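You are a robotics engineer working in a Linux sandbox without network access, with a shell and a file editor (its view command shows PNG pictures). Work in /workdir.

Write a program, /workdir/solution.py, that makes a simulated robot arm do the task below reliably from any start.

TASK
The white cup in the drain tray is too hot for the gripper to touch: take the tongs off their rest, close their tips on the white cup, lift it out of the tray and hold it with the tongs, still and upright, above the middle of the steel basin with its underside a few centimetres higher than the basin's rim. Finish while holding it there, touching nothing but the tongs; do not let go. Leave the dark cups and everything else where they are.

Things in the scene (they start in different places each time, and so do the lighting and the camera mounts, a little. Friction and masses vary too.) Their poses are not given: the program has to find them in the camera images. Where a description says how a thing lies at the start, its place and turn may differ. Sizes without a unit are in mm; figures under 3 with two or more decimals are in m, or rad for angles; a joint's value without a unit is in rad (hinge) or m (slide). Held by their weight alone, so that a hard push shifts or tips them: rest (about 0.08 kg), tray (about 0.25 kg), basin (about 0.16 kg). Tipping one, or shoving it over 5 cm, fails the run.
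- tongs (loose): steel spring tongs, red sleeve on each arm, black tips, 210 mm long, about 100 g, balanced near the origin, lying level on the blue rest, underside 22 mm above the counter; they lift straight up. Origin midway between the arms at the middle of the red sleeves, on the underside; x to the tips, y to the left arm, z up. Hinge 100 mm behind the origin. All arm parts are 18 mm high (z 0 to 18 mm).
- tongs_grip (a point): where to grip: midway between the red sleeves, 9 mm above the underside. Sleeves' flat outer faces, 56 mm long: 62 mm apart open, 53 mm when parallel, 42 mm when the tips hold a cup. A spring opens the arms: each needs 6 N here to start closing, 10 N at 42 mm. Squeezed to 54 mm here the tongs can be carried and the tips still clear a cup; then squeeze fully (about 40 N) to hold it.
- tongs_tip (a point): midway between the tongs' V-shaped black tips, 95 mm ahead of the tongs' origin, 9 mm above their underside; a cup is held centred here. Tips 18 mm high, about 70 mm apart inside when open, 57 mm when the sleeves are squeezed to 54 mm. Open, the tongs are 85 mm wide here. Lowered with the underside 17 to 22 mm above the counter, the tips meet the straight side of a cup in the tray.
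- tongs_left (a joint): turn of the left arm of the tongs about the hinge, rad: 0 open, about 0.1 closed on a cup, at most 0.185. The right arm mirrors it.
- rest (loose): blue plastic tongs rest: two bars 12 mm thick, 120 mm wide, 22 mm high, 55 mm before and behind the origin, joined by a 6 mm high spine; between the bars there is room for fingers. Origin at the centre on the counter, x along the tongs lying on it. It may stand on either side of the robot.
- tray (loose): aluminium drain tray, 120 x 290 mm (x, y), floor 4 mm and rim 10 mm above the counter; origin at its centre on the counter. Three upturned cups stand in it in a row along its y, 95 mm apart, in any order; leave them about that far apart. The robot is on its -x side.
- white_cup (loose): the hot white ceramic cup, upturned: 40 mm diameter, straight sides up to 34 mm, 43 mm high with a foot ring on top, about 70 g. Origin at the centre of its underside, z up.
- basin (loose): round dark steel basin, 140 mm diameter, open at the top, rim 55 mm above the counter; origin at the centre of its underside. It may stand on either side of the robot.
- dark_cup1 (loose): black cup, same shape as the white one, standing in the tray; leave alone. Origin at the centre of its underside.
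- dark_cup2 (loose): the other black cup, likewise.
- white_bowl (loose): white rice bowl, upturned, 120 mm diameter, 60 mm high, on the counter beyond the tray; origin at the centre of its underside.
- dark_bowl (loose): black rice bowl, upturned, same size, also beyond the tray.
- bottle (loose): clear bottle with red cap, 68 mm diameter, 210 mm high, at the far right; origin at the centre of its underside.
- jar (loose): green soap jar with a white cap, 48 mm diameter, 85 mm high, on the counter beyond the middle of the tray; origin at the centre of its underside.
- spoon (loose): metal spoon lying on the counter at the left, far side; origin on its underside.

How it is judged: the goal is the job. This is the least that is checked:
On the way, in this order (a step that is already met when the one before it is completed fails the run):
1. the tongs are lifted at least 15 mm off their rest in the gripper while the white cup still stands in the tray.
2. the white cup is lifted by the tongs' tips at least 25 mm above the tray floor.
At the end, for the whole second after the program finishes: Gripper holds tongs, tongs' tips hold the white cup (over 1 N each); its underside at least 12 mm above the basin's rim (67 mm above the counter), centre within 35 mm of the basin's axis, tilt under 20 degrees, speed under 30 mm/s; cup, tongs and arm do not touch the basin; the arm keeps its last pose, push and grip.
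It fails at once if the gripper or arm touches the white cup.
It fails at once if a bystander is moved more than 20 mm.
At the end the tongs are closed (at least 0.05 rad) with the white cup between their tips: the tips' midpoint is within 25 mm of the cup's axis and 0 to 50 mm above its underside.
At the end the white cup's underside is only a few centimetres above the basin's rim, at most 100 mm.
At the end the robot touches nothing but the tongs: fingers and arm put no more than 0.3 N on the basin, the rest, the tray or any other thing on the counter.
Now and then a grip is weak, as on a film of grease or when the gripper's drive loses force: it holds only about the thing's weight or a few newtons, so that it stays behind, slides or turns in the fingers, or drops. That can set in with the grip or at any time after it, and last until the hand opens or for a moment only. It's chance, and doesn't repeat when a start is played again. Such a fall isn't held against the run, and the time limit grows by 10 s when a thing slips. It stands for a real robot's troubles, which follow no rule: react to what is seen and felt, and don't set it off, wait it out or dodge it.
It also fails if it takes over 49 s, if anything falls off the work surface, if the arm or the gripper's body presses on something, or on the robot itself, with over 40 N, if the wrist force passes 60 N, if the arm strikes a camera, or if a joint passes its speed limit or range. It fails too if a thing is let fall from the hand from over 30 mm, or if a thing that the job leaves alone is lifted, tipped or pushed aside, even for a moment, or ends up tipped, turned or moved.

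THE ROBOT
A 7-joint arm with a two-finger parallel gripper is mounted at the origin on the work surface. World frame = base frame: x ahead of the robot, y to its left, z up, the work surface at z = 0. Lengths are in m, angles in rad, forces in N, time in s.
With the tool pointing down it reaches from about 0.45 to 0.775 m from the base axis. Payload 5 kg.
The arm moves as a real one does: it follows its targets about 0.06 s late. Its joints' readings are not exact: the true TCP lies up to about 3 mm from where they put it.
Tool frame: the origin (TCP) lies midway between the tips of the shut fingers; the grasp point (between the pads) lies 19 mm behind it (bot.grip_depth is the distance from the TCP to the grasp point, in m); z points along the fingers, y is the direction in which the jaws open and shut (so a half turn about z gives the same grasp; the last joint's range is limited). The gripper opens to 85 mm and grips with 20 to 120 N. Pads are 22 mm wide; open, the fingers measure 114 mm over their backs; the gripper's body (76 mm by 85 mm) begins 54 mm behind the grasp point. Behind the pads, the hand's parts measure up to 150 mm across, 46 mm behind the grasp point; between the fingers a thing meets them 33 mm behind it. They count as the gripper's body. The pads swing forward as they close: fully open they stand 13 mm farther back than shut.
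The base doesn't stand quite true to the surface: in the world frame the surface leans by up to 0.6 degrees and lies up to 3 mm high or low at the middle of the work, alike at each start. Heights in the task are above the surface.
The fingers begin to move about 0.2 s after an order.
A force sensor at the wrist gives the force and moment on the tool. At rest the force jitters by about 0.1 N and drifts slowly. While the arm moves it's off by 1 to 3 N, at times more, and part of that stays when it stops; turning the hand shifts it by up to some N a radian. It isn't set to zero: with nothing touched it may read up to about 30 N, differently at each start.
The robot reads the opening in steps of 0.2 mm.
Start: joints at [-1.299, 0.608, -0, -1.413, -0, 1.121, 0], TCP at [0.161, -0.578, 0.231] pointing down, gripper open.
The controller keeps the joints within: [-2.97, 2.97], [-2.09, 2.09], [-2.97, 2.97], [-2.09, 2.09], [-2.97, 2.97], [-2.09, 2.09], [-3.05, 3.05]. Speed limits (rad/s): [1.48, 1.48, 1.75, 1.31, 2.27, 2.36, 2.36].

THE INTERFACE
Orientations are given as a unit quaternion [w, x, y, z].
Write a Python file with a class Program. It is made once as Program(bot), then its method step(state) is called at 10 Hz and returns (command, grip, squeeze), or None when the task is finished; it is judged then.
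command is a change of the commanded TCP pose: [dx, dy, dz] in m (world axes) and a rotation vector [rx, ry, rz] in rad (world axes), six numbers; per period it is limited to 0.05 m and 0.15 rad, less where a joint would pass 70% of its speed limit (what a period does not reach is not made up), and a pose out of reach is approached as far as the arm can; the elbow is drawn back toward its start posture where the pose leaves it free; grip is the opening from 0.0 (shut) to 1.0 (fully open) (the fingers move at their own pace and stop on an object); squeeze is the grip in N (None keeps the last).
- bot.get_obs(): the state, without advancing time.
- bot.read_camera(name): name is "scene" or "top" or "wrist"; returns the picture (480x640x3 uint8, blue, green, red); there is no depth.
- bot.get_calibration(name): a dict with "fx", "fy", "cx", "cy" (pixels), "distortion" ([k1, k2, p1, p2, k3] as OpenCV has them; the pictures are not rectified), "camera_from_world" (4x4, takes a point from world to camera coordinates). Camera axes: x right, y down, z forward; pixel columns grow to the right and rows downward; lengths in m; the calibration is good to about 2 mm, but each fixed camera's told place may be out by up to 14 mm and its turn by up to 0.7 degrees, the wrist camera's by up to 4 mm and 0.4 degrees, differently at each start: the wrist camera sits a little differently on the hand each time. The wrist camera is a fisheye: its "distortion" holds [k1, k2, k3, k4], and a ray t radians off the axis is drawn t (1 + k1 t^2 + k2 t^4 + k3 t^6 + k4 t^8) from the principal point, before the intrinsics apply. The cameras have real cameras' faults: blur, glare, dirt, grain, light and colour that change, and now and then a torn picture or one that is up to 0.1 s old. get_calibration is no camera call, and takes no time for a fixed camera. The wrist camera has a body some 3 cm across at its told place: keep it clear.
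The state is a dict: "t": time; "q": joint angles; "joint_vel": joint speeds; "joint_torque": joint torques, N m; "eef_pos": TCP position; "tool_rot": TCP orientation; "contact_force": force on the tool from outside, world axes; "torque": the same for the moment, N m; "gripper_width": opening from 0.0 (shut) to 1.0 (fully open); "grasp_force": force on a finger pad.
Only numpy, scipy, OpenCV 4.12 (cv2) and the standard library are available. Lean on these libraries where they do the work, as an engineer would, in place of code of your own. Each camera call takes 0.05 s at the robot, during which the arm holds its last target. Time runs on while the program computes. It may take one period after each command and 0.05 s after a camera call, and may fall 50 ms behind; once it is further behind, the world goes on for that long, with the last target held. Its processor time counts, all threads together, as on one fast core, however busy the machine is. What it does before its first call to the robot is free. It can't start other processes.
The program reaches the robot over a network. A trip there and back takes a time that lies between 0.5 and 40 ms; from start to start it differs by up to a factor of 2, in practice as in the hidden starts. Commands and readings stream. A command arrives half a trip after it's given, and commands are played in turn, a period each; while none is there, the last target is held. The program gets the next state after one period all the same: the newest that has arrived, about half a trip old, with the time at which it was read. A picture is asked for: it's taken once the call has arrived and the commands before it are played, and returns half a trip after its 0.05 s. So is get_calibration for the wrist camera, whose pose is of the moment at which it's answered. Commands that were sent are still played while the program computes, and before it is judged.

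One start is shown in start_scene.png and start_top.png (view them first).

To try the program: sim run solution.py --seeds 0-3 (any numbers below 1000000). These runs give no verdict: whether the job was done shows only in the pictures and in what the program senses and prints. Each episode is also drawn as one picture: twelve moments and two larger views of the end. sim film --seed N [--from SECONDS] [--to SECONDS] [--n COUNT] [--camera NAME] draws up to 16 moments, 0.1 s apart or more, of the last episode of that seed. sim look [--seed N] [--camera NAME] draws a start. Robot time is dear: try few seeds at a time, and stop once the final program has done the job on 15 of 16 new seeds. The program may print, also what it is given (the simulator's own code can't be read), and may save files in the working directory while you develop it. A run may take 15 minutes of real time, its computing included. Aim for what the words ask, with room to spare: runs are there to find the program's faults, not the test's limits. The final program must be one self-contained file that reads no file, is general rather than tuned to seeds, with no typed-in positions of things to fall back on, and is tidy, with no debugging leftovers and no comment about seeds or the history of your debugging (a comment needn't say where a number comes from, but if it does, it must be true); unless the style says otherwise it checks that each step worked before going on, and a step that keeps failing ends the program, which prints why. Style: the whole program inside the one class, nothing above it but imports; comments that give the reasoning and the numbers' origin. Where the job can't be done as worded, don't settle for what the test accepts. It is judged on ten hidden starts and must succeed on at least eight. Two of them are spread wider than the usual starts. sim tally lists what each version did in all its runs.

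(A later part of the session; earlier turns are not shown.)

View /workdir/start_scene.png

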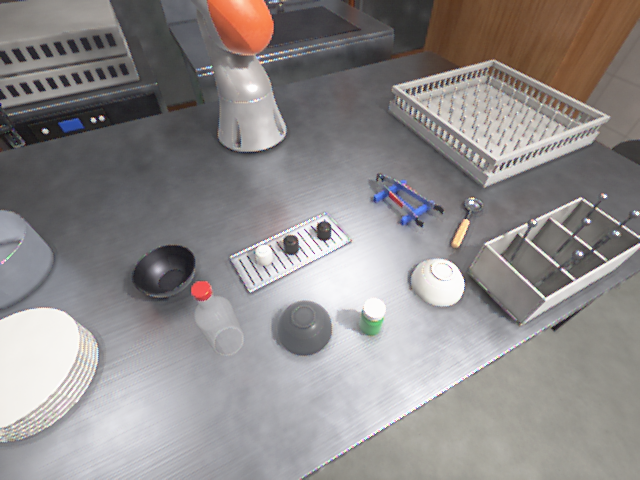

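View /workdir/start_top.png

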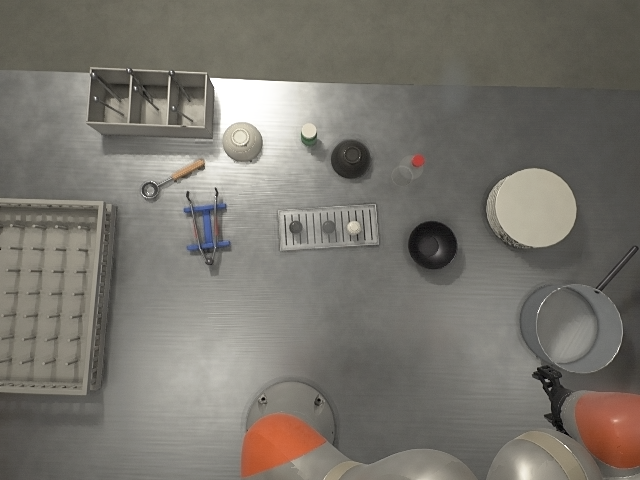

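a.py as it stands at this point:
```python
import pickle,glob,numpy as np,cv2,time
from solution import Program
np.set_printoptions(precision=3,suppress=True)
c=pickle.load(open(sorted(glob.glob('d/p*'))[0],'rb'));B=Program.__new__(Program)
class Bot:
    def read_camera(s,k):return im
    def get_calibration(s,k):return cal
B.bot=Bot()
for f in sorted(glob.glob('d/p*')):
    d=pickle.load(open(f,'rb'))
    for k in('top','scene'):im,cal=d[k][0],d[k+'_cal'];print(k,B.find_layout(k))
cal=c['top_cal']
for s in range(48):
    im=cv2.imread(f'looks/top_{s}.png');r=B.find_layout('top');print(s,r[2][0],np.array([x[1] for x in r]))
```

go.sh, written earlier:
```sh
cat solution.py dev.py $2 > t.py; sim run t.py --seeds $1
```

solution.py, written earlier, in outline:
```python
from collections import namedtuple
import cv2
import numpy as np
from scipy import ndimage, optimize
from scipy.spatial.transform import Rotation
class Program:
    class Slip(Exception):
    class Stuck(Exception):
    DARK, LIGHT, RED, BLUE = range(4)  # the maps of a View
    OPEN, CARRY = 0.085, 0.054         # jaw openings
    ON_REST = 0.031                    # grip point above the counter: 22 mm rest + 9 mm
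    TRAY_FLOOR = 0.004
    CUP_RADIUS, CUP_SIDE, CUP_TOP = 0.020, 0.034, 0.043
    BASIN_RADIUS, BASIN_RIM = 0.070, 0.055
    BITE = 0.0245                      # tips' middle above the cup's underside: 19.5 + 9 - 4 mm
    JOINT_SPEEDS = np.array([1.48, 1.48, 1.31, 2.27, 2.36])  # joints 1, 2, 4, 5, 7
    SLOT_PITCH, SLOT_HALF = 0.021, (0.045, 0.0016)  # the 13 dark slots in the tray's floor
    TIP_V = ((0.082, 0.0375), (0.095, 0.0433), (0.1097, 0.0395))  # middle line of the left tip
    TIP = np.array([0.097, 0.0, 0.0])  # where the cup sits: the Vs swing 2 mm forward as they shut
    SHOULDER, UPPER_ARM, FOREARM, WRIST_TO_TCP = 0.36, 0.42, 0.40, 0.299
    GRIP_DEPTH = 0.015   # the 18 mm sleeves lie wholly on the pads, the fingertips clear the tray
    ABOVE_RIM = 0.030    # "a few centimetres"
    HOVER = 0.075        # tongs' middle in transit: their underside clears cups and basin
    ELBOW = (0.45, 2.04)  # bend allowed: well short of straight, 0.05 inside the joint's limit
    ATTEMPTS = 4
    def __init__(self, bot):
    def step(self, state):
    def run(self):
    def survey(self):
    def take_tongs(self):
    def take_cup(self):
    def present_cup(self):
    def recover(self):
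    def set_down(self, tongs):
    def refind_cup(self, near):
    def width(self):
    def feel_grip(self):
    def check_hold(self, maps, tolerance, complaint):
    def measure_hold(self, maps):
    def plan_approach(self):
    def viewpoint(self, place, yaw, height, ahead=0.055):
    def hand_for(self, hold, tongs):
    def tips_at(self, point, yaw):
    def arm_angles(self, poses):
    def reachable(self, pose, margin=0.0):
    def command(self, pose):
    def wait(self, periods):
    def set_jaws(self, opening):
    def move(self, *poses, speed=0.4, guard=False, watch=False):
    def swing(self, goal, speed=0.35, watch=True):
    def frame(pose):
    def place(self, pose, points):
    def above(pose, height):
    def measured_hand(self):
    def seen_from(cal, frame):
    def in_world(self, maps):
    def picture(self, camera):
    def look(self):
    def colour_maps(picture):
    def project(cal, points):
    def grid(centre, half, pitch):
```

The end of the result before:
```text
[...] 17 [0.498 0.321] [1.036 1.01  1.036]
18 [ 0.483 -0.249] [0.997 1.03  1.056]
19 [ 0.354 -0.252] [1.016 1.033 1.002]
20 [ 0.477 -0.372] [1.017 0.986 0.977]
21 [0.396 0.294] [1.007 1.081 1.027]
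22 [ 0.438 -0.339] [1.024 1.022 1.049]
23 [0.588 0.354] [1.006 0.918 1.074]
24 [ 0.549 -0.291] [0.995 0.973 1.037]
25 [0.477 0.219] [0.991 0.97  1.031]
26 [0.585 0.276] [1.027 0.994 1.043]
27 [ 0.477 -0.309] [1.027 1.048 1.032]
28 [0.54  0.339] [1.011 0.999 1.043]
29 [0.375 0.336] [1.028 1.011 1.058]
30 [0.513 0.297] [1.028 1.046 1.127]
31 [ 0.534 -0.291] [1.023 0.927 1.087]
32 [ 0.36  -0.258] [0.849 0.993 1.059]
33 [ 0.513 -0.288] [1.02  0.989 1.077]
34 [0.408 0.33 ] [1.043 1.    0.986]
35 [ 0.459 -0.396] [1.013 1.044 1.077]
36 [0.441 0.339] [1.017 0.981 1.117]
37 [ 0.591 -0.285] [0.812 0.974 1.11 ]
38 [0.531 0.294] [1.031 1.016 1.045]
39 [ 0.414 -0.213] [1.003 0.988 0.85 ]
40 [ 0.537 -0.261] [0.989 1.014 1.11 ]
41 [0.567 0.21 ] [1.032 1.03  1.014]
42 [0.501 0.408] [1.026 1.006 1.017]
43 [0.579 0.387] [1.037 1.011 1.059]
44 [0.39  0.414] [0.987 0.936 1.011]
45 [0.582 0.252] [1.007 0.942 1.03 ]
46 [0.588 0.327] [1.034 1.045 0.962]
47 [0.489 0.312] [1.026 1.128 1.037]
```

```bash
cd /workdir; bash go.sh 0-3
```

```text
seed 0: ran (22.47 s, 1.2 s of it while the program computed)
  peaks (forces smoothed over 0.04 s; joint_speed as a share of its limit): {'wrist_N': 12.26, 'joint_speed': 0.58}
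  printed:
    layout [([0.378, -0.366, -0.314], 1.03), ([0.465, 0.033, 0.157], 1.02), ([0.543, 0.291], 0.93)]
      5.1 #2 n72/1 0.84 [-2.1, -2.9, 3.2] w85.0 f0.0
      5.1 #2 n72/1 0.82 [-2.1, -2.8, 3.0] w85.0 f0.0
      5.1 #2 n130/3 0.77 [467.3, 15.1, -1.7, 8.8] w85.0 f0.0
      5.1 #2 n60/1 0.90 [536.0, 294.9, 36.6] w85.0 f0.0
       cup [478.4 -56.6  -1.7] 0.78 5.1
       cup [466.5  33.8  -1.7] 0.69 5.0
       cup [431.1 141.5  -1.7] 0.47 6.32
      7.1 #3 n108/13 0.73 [380.1, -363.6, 26.0, -13.1, 0.0, -0.3] w85.0 f0.0
      8.5 #4 n108/13 0.75 [379.2, -363.9, 26.8, -13.2, 0.4, -0.6] w85.0 f0.0
     11.6 #5 n108/5 0.66 [-1.0, 0.3, 11.6, -0.1, -16.7, -0.2] w54.2 f7.0
     14.2 #6 n108/5 0.62 [-1.5, 0.2, 12.1, -0.5, -17.3, -0.2] w54.2 f7.0
       cup [423.1 129.5  -1.7] 0.3 6.16
     15.8 #7 n108/5 0.60 [-1.8, 0.2, 12.4, -0.5, -16.9, -0.2] w54.2 f7.0
     17.5 #8 n116/5 0.33 [-3.2, -1.6, 15.9, -0.9, -17.3, -0.3] w44.3 f41.2
     17.5 #8 n116/780 0.18 [-18.1, -2.0, 15.8, 0.6, -22.3, -0.0] w44.3 f41.2
     20.0 #9 n116/5 0.19 [-2.3, -1.6, 17.3, -0.9, -17.3, -0.3] w44.3 f41.2
     20.0 #9 n116/780 0.25 [-2.4, -1.9, 19.7, 1.8, -22.0, -0.1] w44.3 f41.2
     21.0 #10 n116/5 0.30 [-0.3, -2.2, 20.8, 2.1, -19.1, -0.1] w44.3 f41.2
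     21.0 #10 n116/780 0.24 [20.6, -0.7, 11.3, 0.1, 29.4, 0.0] w44.3 f41.2
    Holding the white cup above the basin.
    d/s1799218613.431.pkl
seed 1: ran (20.1 s, 0.82 s of it while the program computed)
  peaks (forces smoothed over 0.04 s; joint_speed as a share of its limit): {'wrist_N': 9.4, 'joint_speed': 0.6}
  printed:
    layout [([0.384, 0.366, 0.314], 0.99), ([0.69, -0.012, -0.157], 1.0), ([0.576, -0.345], 1.02)]
      3.7 #2 n72/1 0.86 [-1.4, 1.2, 2.0] w85.0 f0.0
      3.7 #2 n72/1 0.83 [-1.2, 1.1, 1.9] w85.0 f0.0
      3.7 #2 n130/3 0.86 [703.0, -27.9, -2.4, -8.0] w85.0 f0.0
      3.7 #2 n60/1 0.90 [589.1, -366.0, 36.2] w85.0 f0.0
       cup [ 694.1 -120.8   -2.4] 0.69 4.51
       cup [702.7 -30.   -2.4] 0.67 4.38
       cup [711.3  46.2  -2.4] 0.53 5.73
      5.7 #3 n108/13 0.73 [385.5, 354.3, 24.4, 14.2, 0.2, -0.4] w85.0 f0.0
      6.5 #4 n108/13 0.71 [385.6, 353.7, 25.4, 14.2, 0.3, -0.7] w85.0 f0.0
      9.5 #5 n108/5 0.59 [-0.8, -0.1, 11.2, 0.1, -0.8, -0.2] w54.2 f7.1
     11.8 #6 n108/5 0.61 [-0.8, -0.1, 11.2, 0.1, -0.8, -0.3] w54.2 f7.1
       cup [713.3  47.2  -2.4] 0.73 5.53
     13.5 #7 n108/5 0.51 [-1.0, -0.4, 11.5, 0.2, -0.8, -0.4] w54.2 f7.1
     15.1 #8 n116/5 0.50 [-2.5, 0.2, 10.6, -0.4, -1.4, -0.3] w41.3 f43.0
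     15.1 #8 n116/780 0.50 [-2.6, 0.1, 11.7, -0.3, -0.7, 0.1] w41.3 f43.0
     18.6 #9 n116/5 0.38 [-1.9, 0.5, 9.9, -0.7, -1.5, -0.4] w41.3 f43.0
     18.6 #9 n116/780 0.37 [-2.1, 0.4, 9.9, -0.7, -1.6, -0.0] w41.3 f43.0
    Holding the white cup above the basin.
    d/s1799218606.669.pkl
seed 2: ran (22.12 s, 1.46 s of it while the program computed)
  peaks (forces smoothed over 0.04 s; joint_speed as a share of its limit): {'wrist_N': 12.46, 'joint_speed': 0.6}
  printed:
    layout [([0.369, -0.351, -0.209], 1.03), ([0.639, 0.0, 0.209], 0.96), ([0.552, 0.369], 1.05)]
      5.7 #2 n72/1 0.70 [-3.5, -2.3, 0.8] w85.0 f0.0
      5.7 #2 n72/1 0.80 [-2.8, -2.2, 0.7] w85.0 f0.0
      5.7 #2 n130/3 0.80 [634.2, -23.3, -1.7, 10.8] w85.0 f0.0
      5.7 #2 n60/1 0.79 [541.7, 366.4, 40.1] w85.0 f0.0
       cup [653.5 -91.3  -1.7] 0.66 4.41
       cup [626.5  17.4  -1.7] 0.65 5.74
       cup [612.9  88.6  -1.7] 0.61 4.8
      7.7 #3 n108/13 0.67 [362.4, -353.1, 26.5, -14.8, -0.0, -0.3] w85.0 f0.0
      8.6 #4 n108/13 0.73 [361.9, -352.9, 27.1, -14.9, -0.1, -0.9] w85.0 f0.0
     11.7 #5 n108/5 0.68 [-1.2, 0.3, 12.6, 0.1, -0.0, -0.1] w54.2 f7.2
     13.8 #6 n108/5 0.54 [-1.1, 0.4, 12.5, 0.0, 0.0, -0.2] w54.2 f7.2
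       cup [623.5  18.4  -1.7] 0.55 5.69
     15.4 #7 n108/5 0.39 [-1.7, 0.6, 12.2, -0.0, -0.2, -0.3] w54.2 f7.2
     15.4 #7 n108/780 0.44 [1.7, 0.5, 13.7, -0.7, 0.8, 0.1] w54.2 f7.2
     17.3 #8 n116/5 0.44 [-1.9, 0.5, 11.4, -0.0, -0.3, -0.0] w41.3 f41.9
     17.3 #8 n116/780 0.45 [-3.1, 0.6, 10.3, -0.0, -1.3, -0.0] w41.3 f41.9
     20.6 #9 n116/5 0.27 [-1.8, 0.3, 10.9, 0.5, 0.6, -0.0] w41.3 f41.9
     20.6 #9 n116/780 0.29 [-11.6, -0.3, 14.0, 0.3, -19.4, 0.0] w41.3 f41.9
    Holding the white cup above the basin.
    d/s1799218611.830.pkl
seed 3: ran (19.97 s, 0.97 s of it while the program computed)
  peaks (forces smoothed over 0.04 s; joint_speed as a share of its limit): {'wrist_N': 11.08, 'joint_speed': 0.59}
  printed:
    layout [([0.474, 0.378, 0.0], 0.95), ([0.675, -0.018, -0.105], 0.97), ([0.423, -0.333], 1.07)]
      3.6 #2 n72/1 0.85 [0.4, -1.7, 3.3] w85.0 f0.0
      3.6 #2 n72/1 0.78 [0.1, -1.8, 3.4] w85.0 f0.0
      3.6 #2 n130/3 0.80 [674.8, -24.1, -2.2, -4.7] w85.0 f0.0
      3.6 #2 n60/1 0.92 [424.6, -317.6, 37.0] w85.0 f0.0
       cup [ 668.4 -102.5   -2.2] 0.64 4.84
       cup [690.3  88.9  -2.2] 0.64 5.13
       cup [675.5 -15.8  -2.2] 0.53 6.11
      5.7 #3 n108/13 0.73 [471.0, 392.5, 23.5, 2.5, 0.3, -0.1] w85.0 f0.0
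      6.5 #4 n108/13 0.75 [470.9, 391.9, 24.0, 2.5, 0.6, -0.1] w85.0 f0.0
      9.5 #5 n108/5 0.63 [-0.8, 0.3, 11.7, -0.2, -0.8, -0.0] w54.2 f7.1
     11.8 #6 n108/5 0.61 [-0.8, 0.3, 11.6, -0.3, -1.0, -0.2] w54.2 f7.1
       cup [678.5 -12.8  -2.2] 0.49 6.17
     13.5 #7 n108/5 0.54 [-1.0, 0.5, 11.3, -0.3, -1.4, -0.2] w54.2 f7.1
     15.1 #8 n116/5 0.44 [-2.1, -0.2, 10.2, -0.1, -1.7, -0.3] w41.3 f42.9
     15.1 #8 n116/780 0.44 [-2.2, -0.3, 10.2, -0.1, -1.7, -0.1] w41.3 f42.9
     18.5 #9 n116/5 0.44 [-1.5, -0.0, 11.3, -0.3, -1.5, -0.4] w41.3 f42.9
     18.5 #9 n116/780 0.43 [-1.5, -0.1, 11.3, -0.2, -1.4, -0.1] w41.3 f42.9
    Holding the white cup above the basin.
    d/s1799218603.624.pkl
seed 0 drawn, picture: /workdir/pics/film_10_0.png
seed 1 drawn, picture: /workdir/pics/film_10_1.png
seed 2 drawn, picture: /workdir/pics/film_10_2.png
seed 3 drawn, picture: /workdir/pics/film_10_3.png
4 run
```

```bash
cd /workdir; cat > ov.py <<'E'
import pickle,glob,sys,cv2,numpy as np
from solution import Program
B=Program.__new__(Program);out=[]
for a in sys.argv[1:]:
    f,ids=a.split(':');log,sh,fits=pickle.load(open(glob.glob(f'd/s*{f}*')[0],'rb'))
    for i in (map(int,ids.split(',')) if ids else range(1,len(sh))):
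        v=sh[i][1].copy();v=((v/255)**.8*290).clip(0,255).astype('u1');seen=set()
        for k,cal,e,p,sc,*_ in fits:
            if k==i and (i!=2 or len(e)==130):
                col=(0,255,0) if not seen else (255,0,255);seen.add(1)
                for u in B.draw(cal,e,p)[0]: cv2.circle(v,tuple(int(round(x)) for x in u),1,col,-1)
        out.append(cv2.putText(v,f'{f} {i} t={sh[i][3]["t"]:.1f}',(5,470),0,.7,(0,255,255),2))
while len(out)%3: out.append(out[0]*0)
cv2.imwrite('m.png',np.vstack([np.hstack(out[i:i+3]) for i in range(0,len(out),3)]))
E
python3 ov.py 613.431:1,2,6,7,8,10 611.830:1,7,9 606.669:7,8,9
```

View /workdir/m.png

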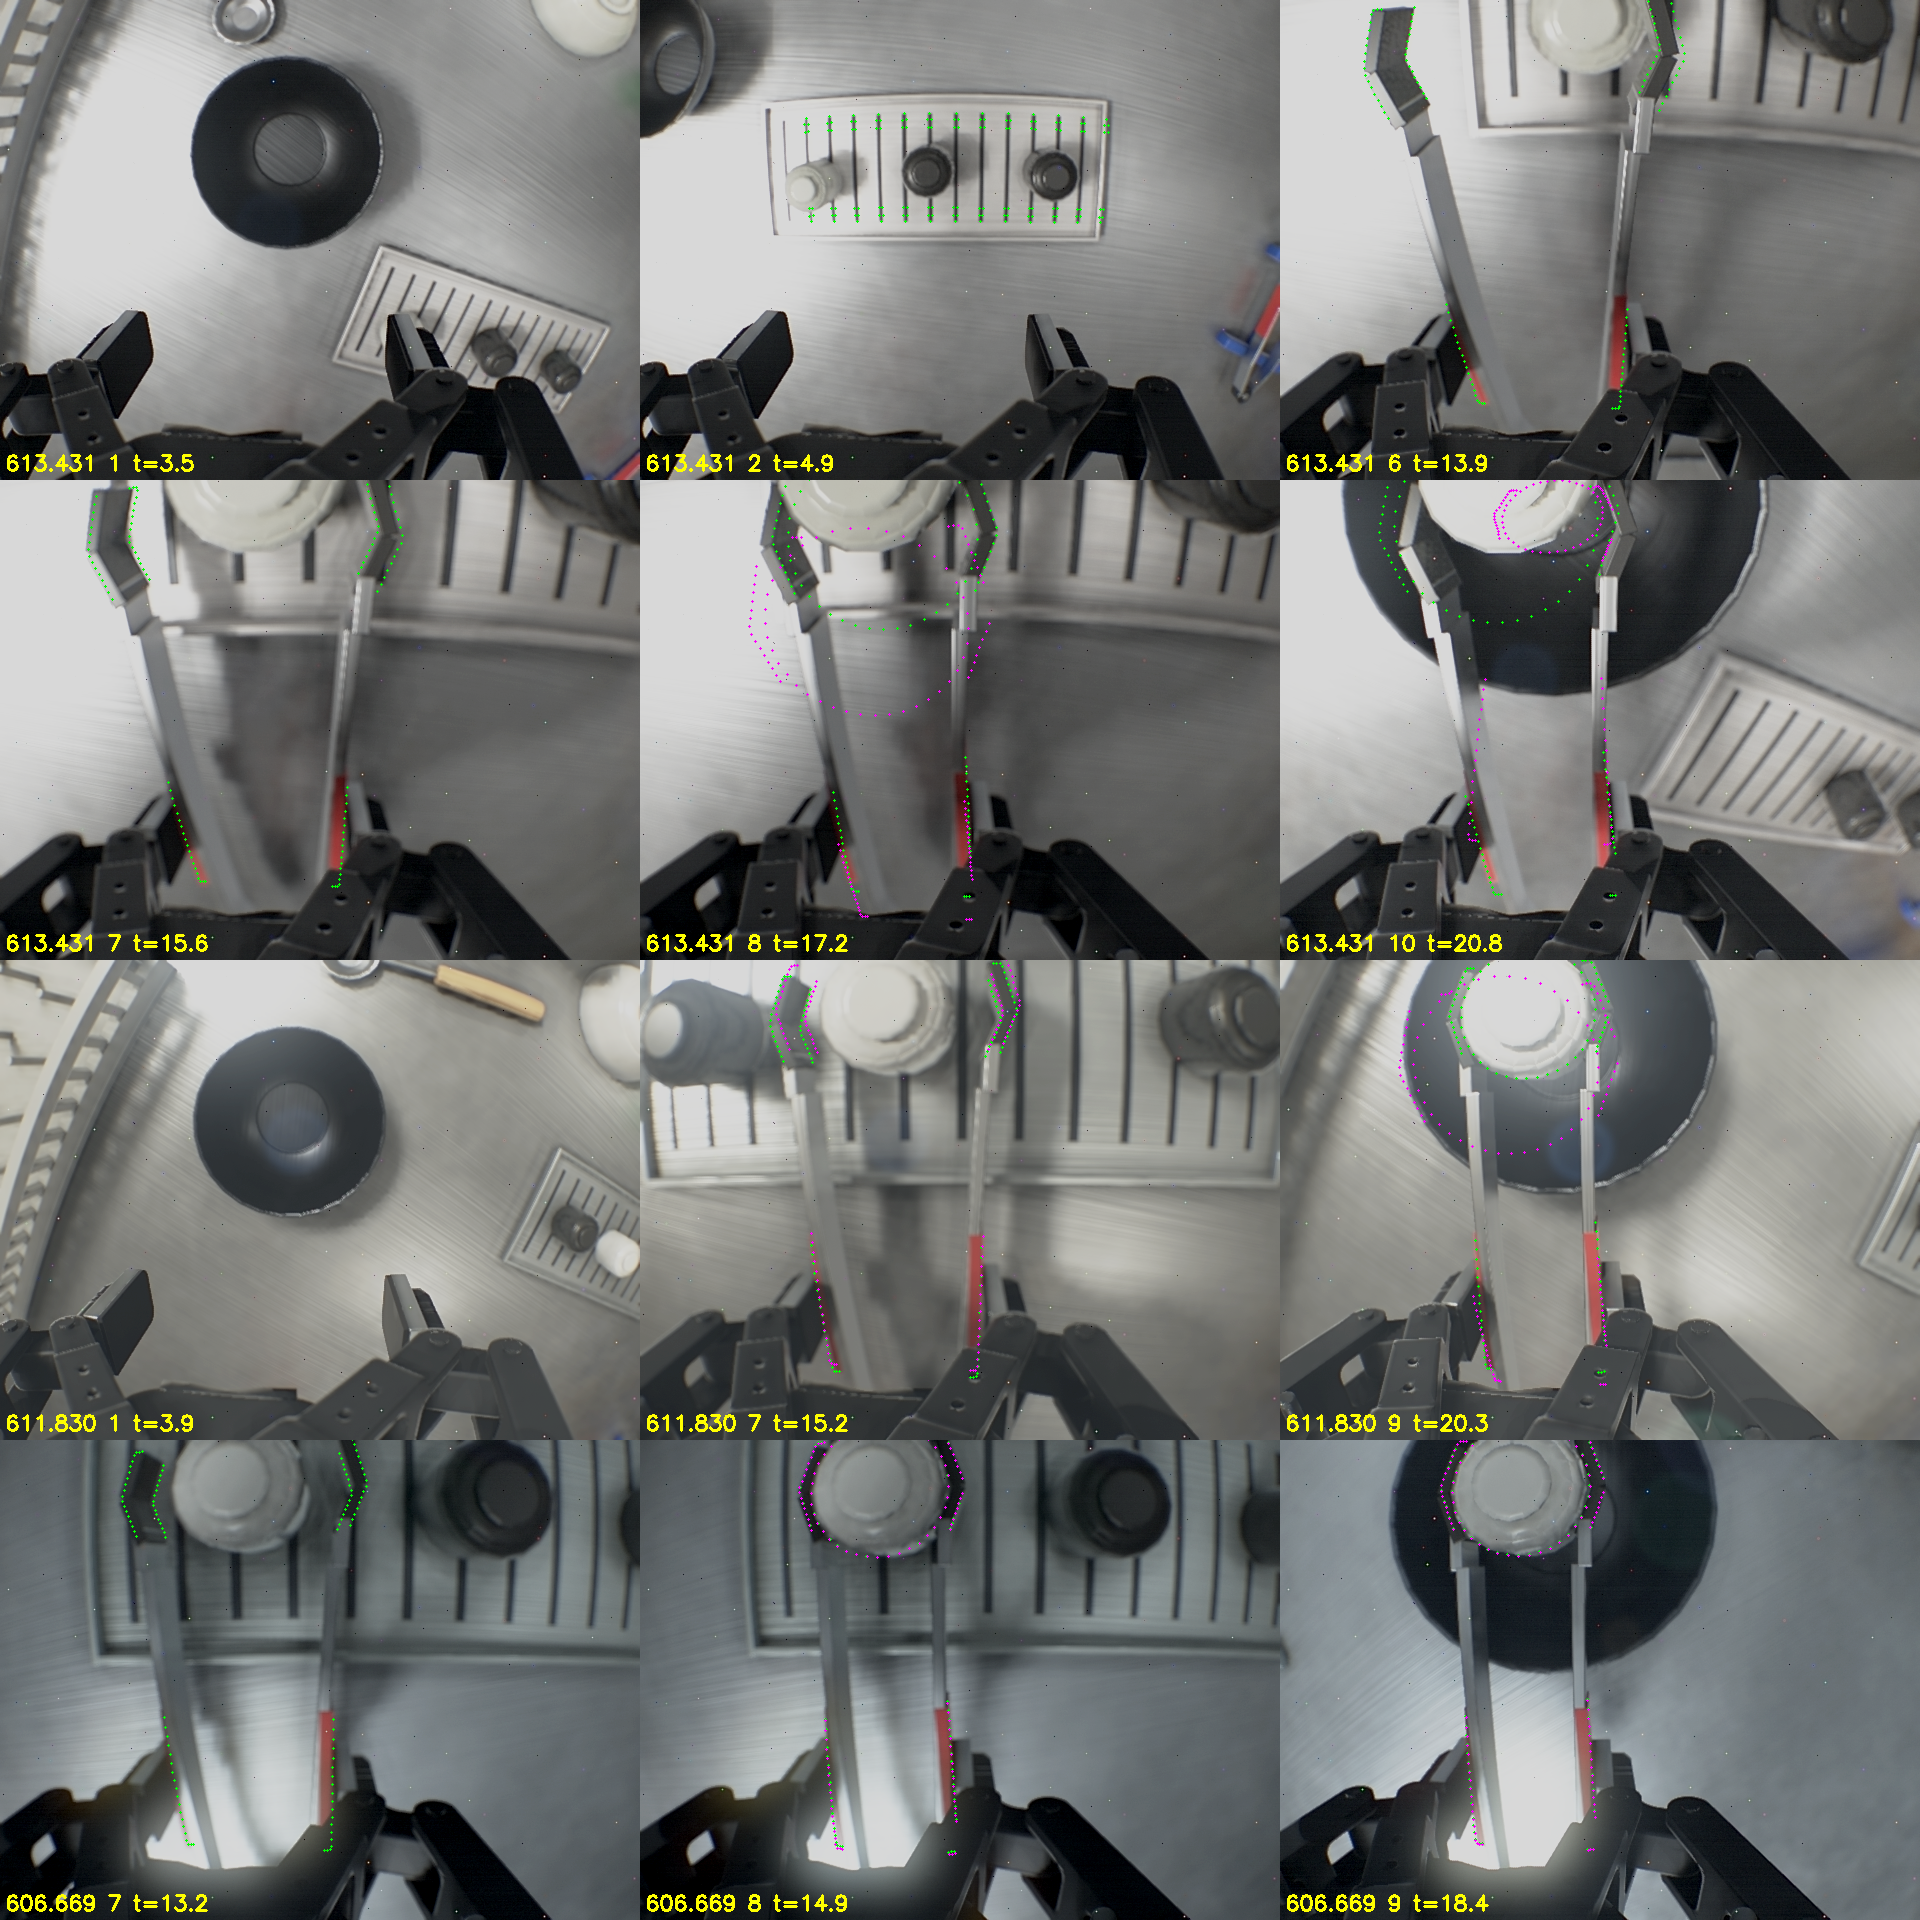

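```bash
cd /workdir; cat > a.py <<'E'
import pickle,glob,numpy as np,cv2,time
from solution import Program
np.set_printoptions(precision=2,suppress=True,linewidth=200)
B=Program.__new__(Program)
def smap(view,near,rad,zlo,zhi,pw,eps,reach=.03):
    a=np.linspace(0,2*np.pi,48,endpoint=False);out=np.c_[np.cos(a),np.sin(a)]
    C=B.grid(near[:2],(reach,reach),.001).reshape(-1,1,2);rims=C+rad*out;eye=np.linalg.inv(view.cal['camera_from_world'])[:2,3]
    px=B.project(view.cal,np.dstack([rims,near[2]+np.where(((eye-rims)*out).sum(2)<0,zhi,zlo)])).astype('f4')
    n=B.draw(view.cal,B.ring(rad,48,1),near+[0,0,zhi])[1]
    gy,gx=(cv2.remap(g,px,None,1) for g in np.gradient(cv2.GaussianBlur(view.maps[1],(0,0),1.2)))
    g2=gx*gx+gy*gy;c2=(gx*n[:,0]+gy*n[:,1])**2/(g2+1e-12);ac=(gx*n[:,0]+gy*n[:,1])
    base={1:.5,4:.273,8:.196}[pw]
    return C[:,0],((c2**pw-base)/(1-base)*g2/(g2+eps**2)).mean(1)
truth={'613.431':(.4385,.1275),'606.669':(.7133,.0472),'611.830':(.6245,.018),'603.624':(.678,-.013)}
V=[]
for k,t in truth.items():
    log,sh,fits=pickle.load(open(glob.glob(f'd/s*{k}*')[0],'rb'))
    for i in(2,6,7):
        V.append((k,i,B.View(B.colour_maps(cv2.medianBlur(sh[i][1],3)),B.seen_from(sh[-1][2],np.linalg.inv(B.frame(sh[i][4])))),np.r_[t,-.002]))
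for r in np.arange(.009,.015,.0005): print(round(r*1e3,1),np.array([smap(v,t,r,.043,.043,4,.012,.006)[1].max() for k,i,v,t in V]))
for r in np.arange(.018,.0215,.0005): print(round(r*1e3,1),np.array([smap(v,t,r,0,.034,4,.012,.006)[1].max() for k,i,v,t in V]))
for pw,eps,wf in((1,.012,0),(4,.012,0),(4,.012,.4),(4,.006,.4),(4,.025,.4),(8,.012,.4)):
    R=[]
    for k,i,v,t in V:
        C,s=smap(v,t,.0198,0,.034,pw,eps);s=s*(1-wf)+wf*smap(v,t,.0115,.043,.043,pw,eps)[1];d=np.linalg.norm(C-t[:2],axis=1)
        R.append([s[d<.006].max(),s[d>.008].max(),*(C[s.argmax()]-t[:2])*1e3])
    print(pw,eps,wf);print(np.array(R).T)
E
python3 a.py
```

```text
9.0 [0.66 0.36 0.19 0.49 0.6  0.5  0.46 0.46 0.41 0.5  0.49 0.48]
9.5 [0.6  0.29 0.19 0.45 0.77 0.67 0.43 0.48 0.43 0.47 0.52 0.46]
10.0 [0.46 0.26 0.18 0.41 0.74 0.68 0.35 0.47 0.4  0.39 0.48 0.43]
10.5 [0.41 0.27 0.19 0.35 0.6  0.49 0.32 0.46 0.36 0.31 0.42 0.39]
11.0 [0.41 0.28 0.25 0.4  0.57 0.42 0.34 0.42 0.38 0.33 0.4  0.45]
11.5 [0.39 0.3  0.27 0.5  0.43 0.37 0.46 0.38 0.36 0.33 0.36 0.35]
12.0 [0.35 0.28 0.26 0.55 0.37 0.47 0.55 0.41 0.3  0.4  0.32 0.29]
12.5 [0.35 0.28 0.25 0.57 0.41 0.53 0.58 0.45 0.34 0.48 0.36 0.35]
13.0 [0.39 0.34 0.27 0.58 0.46 0.56 0.58 0.48 0.4  0.54 0.35 0.38]
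13.5 [0.38 0.32 0.27 0.6  0.41 0.55 0.56 0.47 0.45 0.57 0.39 0.4 ]
14.0 [0.38 0.35 0.3  0.61 0.4  0.48 0.58 0.47 0.41 0.57 0.38 0.4 ]
14.5 [0.38 0.33 0.28 0.59 0.42 0.43 0.57 0.5  0.48 0.56 0.43 0.49]
18.0 [0.36 0.34 0.35 0.7  0.47 0.52 0.72 0.58 0.41 0.63 0.48 0.46]
18.5 [0.36 0.34 0.33 0.67 0.52 0.55 0.74 0.59 0.46 0.56 0.49 0.42]
19.0 [0.35 0.34 0.3  0.59 0.67 0.58 0.7  0.62 0.46 0.56 0.5  0.46]
19.5 [0.38 0.38 0.27 0.49 0.7  0.61 0.64 0.58 0.46 0.52 0.46 0.45]
20.0 [0.45 0.35 0.27 0.4  0.59 0.53 0.57 0.46 0.43 0.46 0.41 0.43]
20.5 [0.46 0.31 0.24 0.41 0.49 0.44 0.47 0.38 0.42 0.41 0.4  0.4 ]
21.0 [0.41 0.26 0.23 0.39 0.42 0.37 0.42 0.41 0.4  0.39 0.39 0.36]
1 0.012 0
[[ 0.54  0.45  0.33  0.55  0.78  0.67  0.68  0.58  0.52  0.58  0.51  0.52]
 [ 0.5   0.32  0.3   0.44  0.34  0.36  0.4   0.36  0.37  0.43  0.44  0.33]
 [ 3.    1.    2.   -2.    0.    0.    1.    0.    0.   -1.   -3.    2.  ]
 [-2.    0.    1.   -1.    0.    0.    1.    1.    0.   -2.   -3.    0.  ]]
4 0.012 0
[[ 0.43  0.38  0.28  0.42  0.65  0.59  0.59  0.49  0.46  0.48  0.43  0.44]
 [ 0.38  0.23  0.24  0.35  0.26  0.27  0.32  0.3   0.3   0.35  0.31  0.29]
 [ 3.    1.    2.   -2.    0.    0.    1.    0.    0.    0.   -3.    2.  ]
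 [-2.    0.    1.   -1.    0.    0.    1.    0.    0.   -3.   -3.    0.  ]]
4 0.012 0.4
[[ 0.3   0.3   0.2   0.36  0.51  0.41  0.37  0.42  0.36  0.33  0.33  0.34]
 [ 0.27  0.19  0.16  0.31  0.2   0.22  0.3   0.22  0.25  0.26  0.2   0.18]
 [ 3.    1.    2.    0.    0.    0.    2.    0.   -1.   -1.   -1.   -2.  ]
 [-2.   -1.    1.    4.    0.   -1.    4.    0.    0.    2.   -3.   -3.  ]]
4 0.006 0.4
[[ 0.33  0.32  0.24  0.4   0.57  0.45  0.38  0.48  0.43  0.39  0.37  0.35]
 [ 0.32  0.21  0.18  0.33  0.27  0.23  0.33  0.26  0.28  0.31  0.23  0.2 ]
 [ 3.    1.    2.    0.    0.   -1.    2.    0.   -1.   -1.   -2.   -2.  ]
 [-2.   -1.    1.    5.    0.    0.    4.    0.    0.    2.   -1.   -3.  ]]
4 0.025 0.4
[[ 0.24  0.25  0.17  0.3   0.41  0.36  0.33  0.33  0.29  0.28  0.29  0.3 ]
 [ 0.23  0.15  0.16  0.26  0.16  0.18  0.24  0.17  0.19  0.2   0.16  0.15]
 [ 3.    1.    1.    1.    0.    0.    2.    0.    1.    0.   -1.   -2.  ]
 [-2.   -1.    0.    3.    0.    0.    3.    0.    1.   -3.   -3.   -3.  ]]
8 0.012 0.4
[[ 0.25  0.25  0.17  0.32  0.45  0.37  0.33  0.36  0.32  0.27  0.31  0.29]
 [ 0.24  0.15  0.13  0.25  0.17  0.16  0.26  0.19  0.2   0.23  0.16  0.14]
 [ 2.    1.    2.   -3.    0.    0.    2.    0.   -1.   -1.   -1.   -2.  ]
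 [-2.   -1.    1.    3.    0.   -1.    4.    0.    0.    2.   -3.   -3.  ]]
```

```bash
cd /workdir; python3 - <<'E'
s=open('a.py').read()
s=s[:s.index('for r in np.arange(.009')]+'''
def inner(view,near,C):
    L=view.maps[1];bh=np.clip((cv2.morphologyEx(L,cv2.MORPH_BLACKHAT,np.ones((13,13)))-.2)/.3,0,1)
    a=np.linspace(0,2*np.pi,48,endpoint=False);out=np.c_[np.cos(a),np.sin(a)]
    P=C[:,None]+.016*out;px=B.project(view.cal,np.dstack([P,np.full(P.shape[:2],near[2]+.034)])).astype('f4')
    return cv2.remap(bh,px,None,1).mean(1)
for R_,zh,pw,eps,wf,wi in((.0193,.034,1,.012,0,0),(.0193,.034,1,.012,.4,0),(.0193,.034,4,.012,.4,0),(.0195,.030,4,.012,.4,0),(.0195,.030,1,.012,.4,0),(.0195,.030,1,.012,.4,2),(.0195,.030,4,.012,.4,2),(.0195,.030,4,.008,.33,2)):
    R=[]
    for k,i,v,t in V:
        C,s=smap(v,t,R_,0,zh,pw,eps);s=s*(1-wf)+wf*smap(v,t,.0096,.043,.043,pw,eps)[1]-wi*inner(v,t,C);d=np.linalg.norm(C-t[:2],axis=1)
        R.append([s[d<.006].max(),s[d>.008].max(),*(C[s.argmax()]-t[:2])*1e3])
    print(R_,zh,pw,eps,wf,wi);print(np.array(R).T)
'''
open('a.py','w').write(s)
E
python3 a.py
```

```text
0.0193 0.034 1 0.012 0 0
[[ 0.45  0.41  0.34  0.68  0.81  0.66  0.76  0.71  0.51  0.65  0.55  0.53]
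 [ 0.49  0.32  0.29  0.42  0.39  0.38  0.4   0.38  0.35  0.44  0.41  0.34]
 [-8.    0.    1.    0.    0.    0.    0.    0.    0.   -1.   -3.   -2.  ]
 [14.    0.    1.    2.    0.    0.    1.    1.    1.   -2.   -3.   -4.  ]]
0.0193 0.034 1 0.012 0.4 0
[[ 0.46  0.38  0.28  0.57  0.73  0.68  0.65  0.61  0.5   0.6   0.55  0.51]
 [ 0.3   0.25  0.26  0.42  0.29  0.3   0.32  0.29  0.29  0.34  0.3   0.25]
 [ 1.    0.    0.    0.   -1.   -1.    1.    0.   -1.   -2.   -3.   -3.  ]
 [ 1.    0.   -1.    1.    0.    0.    1.    1.    0.   -3.   -4.   -4.  ]]
0.0193 0.034 4 0.012 0.4 0
[[ 0.42  0.33  0.24  0.5   0.65  0.63  0.55  0.53  0.43  0.49  0.46  0.44]
 [ 0.26  0.19  0.18  0.29  0.21  0.2   0.29  0.19  0.22  0.25  0.22  0.18]
 [ 1.    0.    0.   -1.   -1.   -1.    1.    0.   -1.   -1.   -3.   -2.  ]
 [ 1.    0.   -1.    1.    0.    0.    1.    1.    0.   -2.   -4.   -4.  ]]
0.0195 0.03 4 0.012 0.4 0
[[ 0.47  0.32  0.23  0.52  0.62  0.6   0.56  0.52  0.4   0.5   0.46  0.44]
 [ 0.25  0.2   0.16  0.31  0.2   0.23  0.28  0.2   0.21  0.25  0.23  0.18]
 [ 1.    0.    0.   -1.   -1.   -1.    1.    0.   -1.   -1.   -2.   -2.  ]
 [ 1.    0.    0.    2.    1.    0.    2.    2.    1.   -2.   -3.   -3.  ]]
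0.0195 0.03 1 0.012 0.4 0
[[ 0.5   0.38  0.25  0.6   0.7   0.66  0.65  0.63  0.45  0.61  0.54  0.51]
 [ 0.3   0.25  0.22  0.44  0.29  0.34  0.33  0.31  0.31  0.34  0.3   0.27]
 [ 1.    0.    0.    0.   -1.   -1.    1.    0.   -1.   -2.   -2.   -2.  ]
 [ 1.    0.    0.    2.    1.    0.    1.    2.    0.   -3.   -3.   -3.  ]]
0.0195 0.03 1 0.012 0.4 2
[[ 0.5   0.38  0.25  0.6   0.7   0.66  0.65  0.63  0.45  0.61  0.54  0.51]
 [ 0.21  0.16  0.18  0.23  0.19  0.28  0.23  0.2   0.25  0.22  0.29  0.24]
 [ 1.    0.    0.    0.   -1.   -1.    1.    0.   -1.   -2.   -2.   -2.  ]
 [ 1.    0.    0.    2.    1.    0.    1.    2.    2.   -3.   -3.   -3.  ]]
0.0195 0.03 4 0.012 0.4 2
[[ 0.47  0.32  0.23  0.52  0.62  0.6   0.56  0.52  0.4   0.5   0.46  0.44]
 [ 0.15  0.11  0.16  0.13  0.11  0.17  0.19  0.12  0.16  0.18  0.22  0.18]
 [ 1.    0.    0.   -1.   -1.   -1.    1.    0.   -1.   -1.   -2.   -2.  ]
 [ 1.    0.    0.    2.    1.    0.    2.    2.    1.   -2.   -3.   -3.  ]]
0.0195 0.03 4 0.008 0.33 2
[[ 0.49  0.36  0.26  0.54  0.65  0.62  0.59  0.56  0.44  0.52  0.49  0.48]
 [ 0.17  0.13  0.17  0.15  0.13  0.19  0.22  0.15  0.18  0.2   0.23  0.18]
 [ 1.    0.    0.   -1.   -1.   -1.    1.    0.   -1.   -1.   -2.   -2.  ]
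 [ 1.    0.    0.    2.    1.    0.    2.    2.    2.   -2.   -3.   -3.  ]]
```

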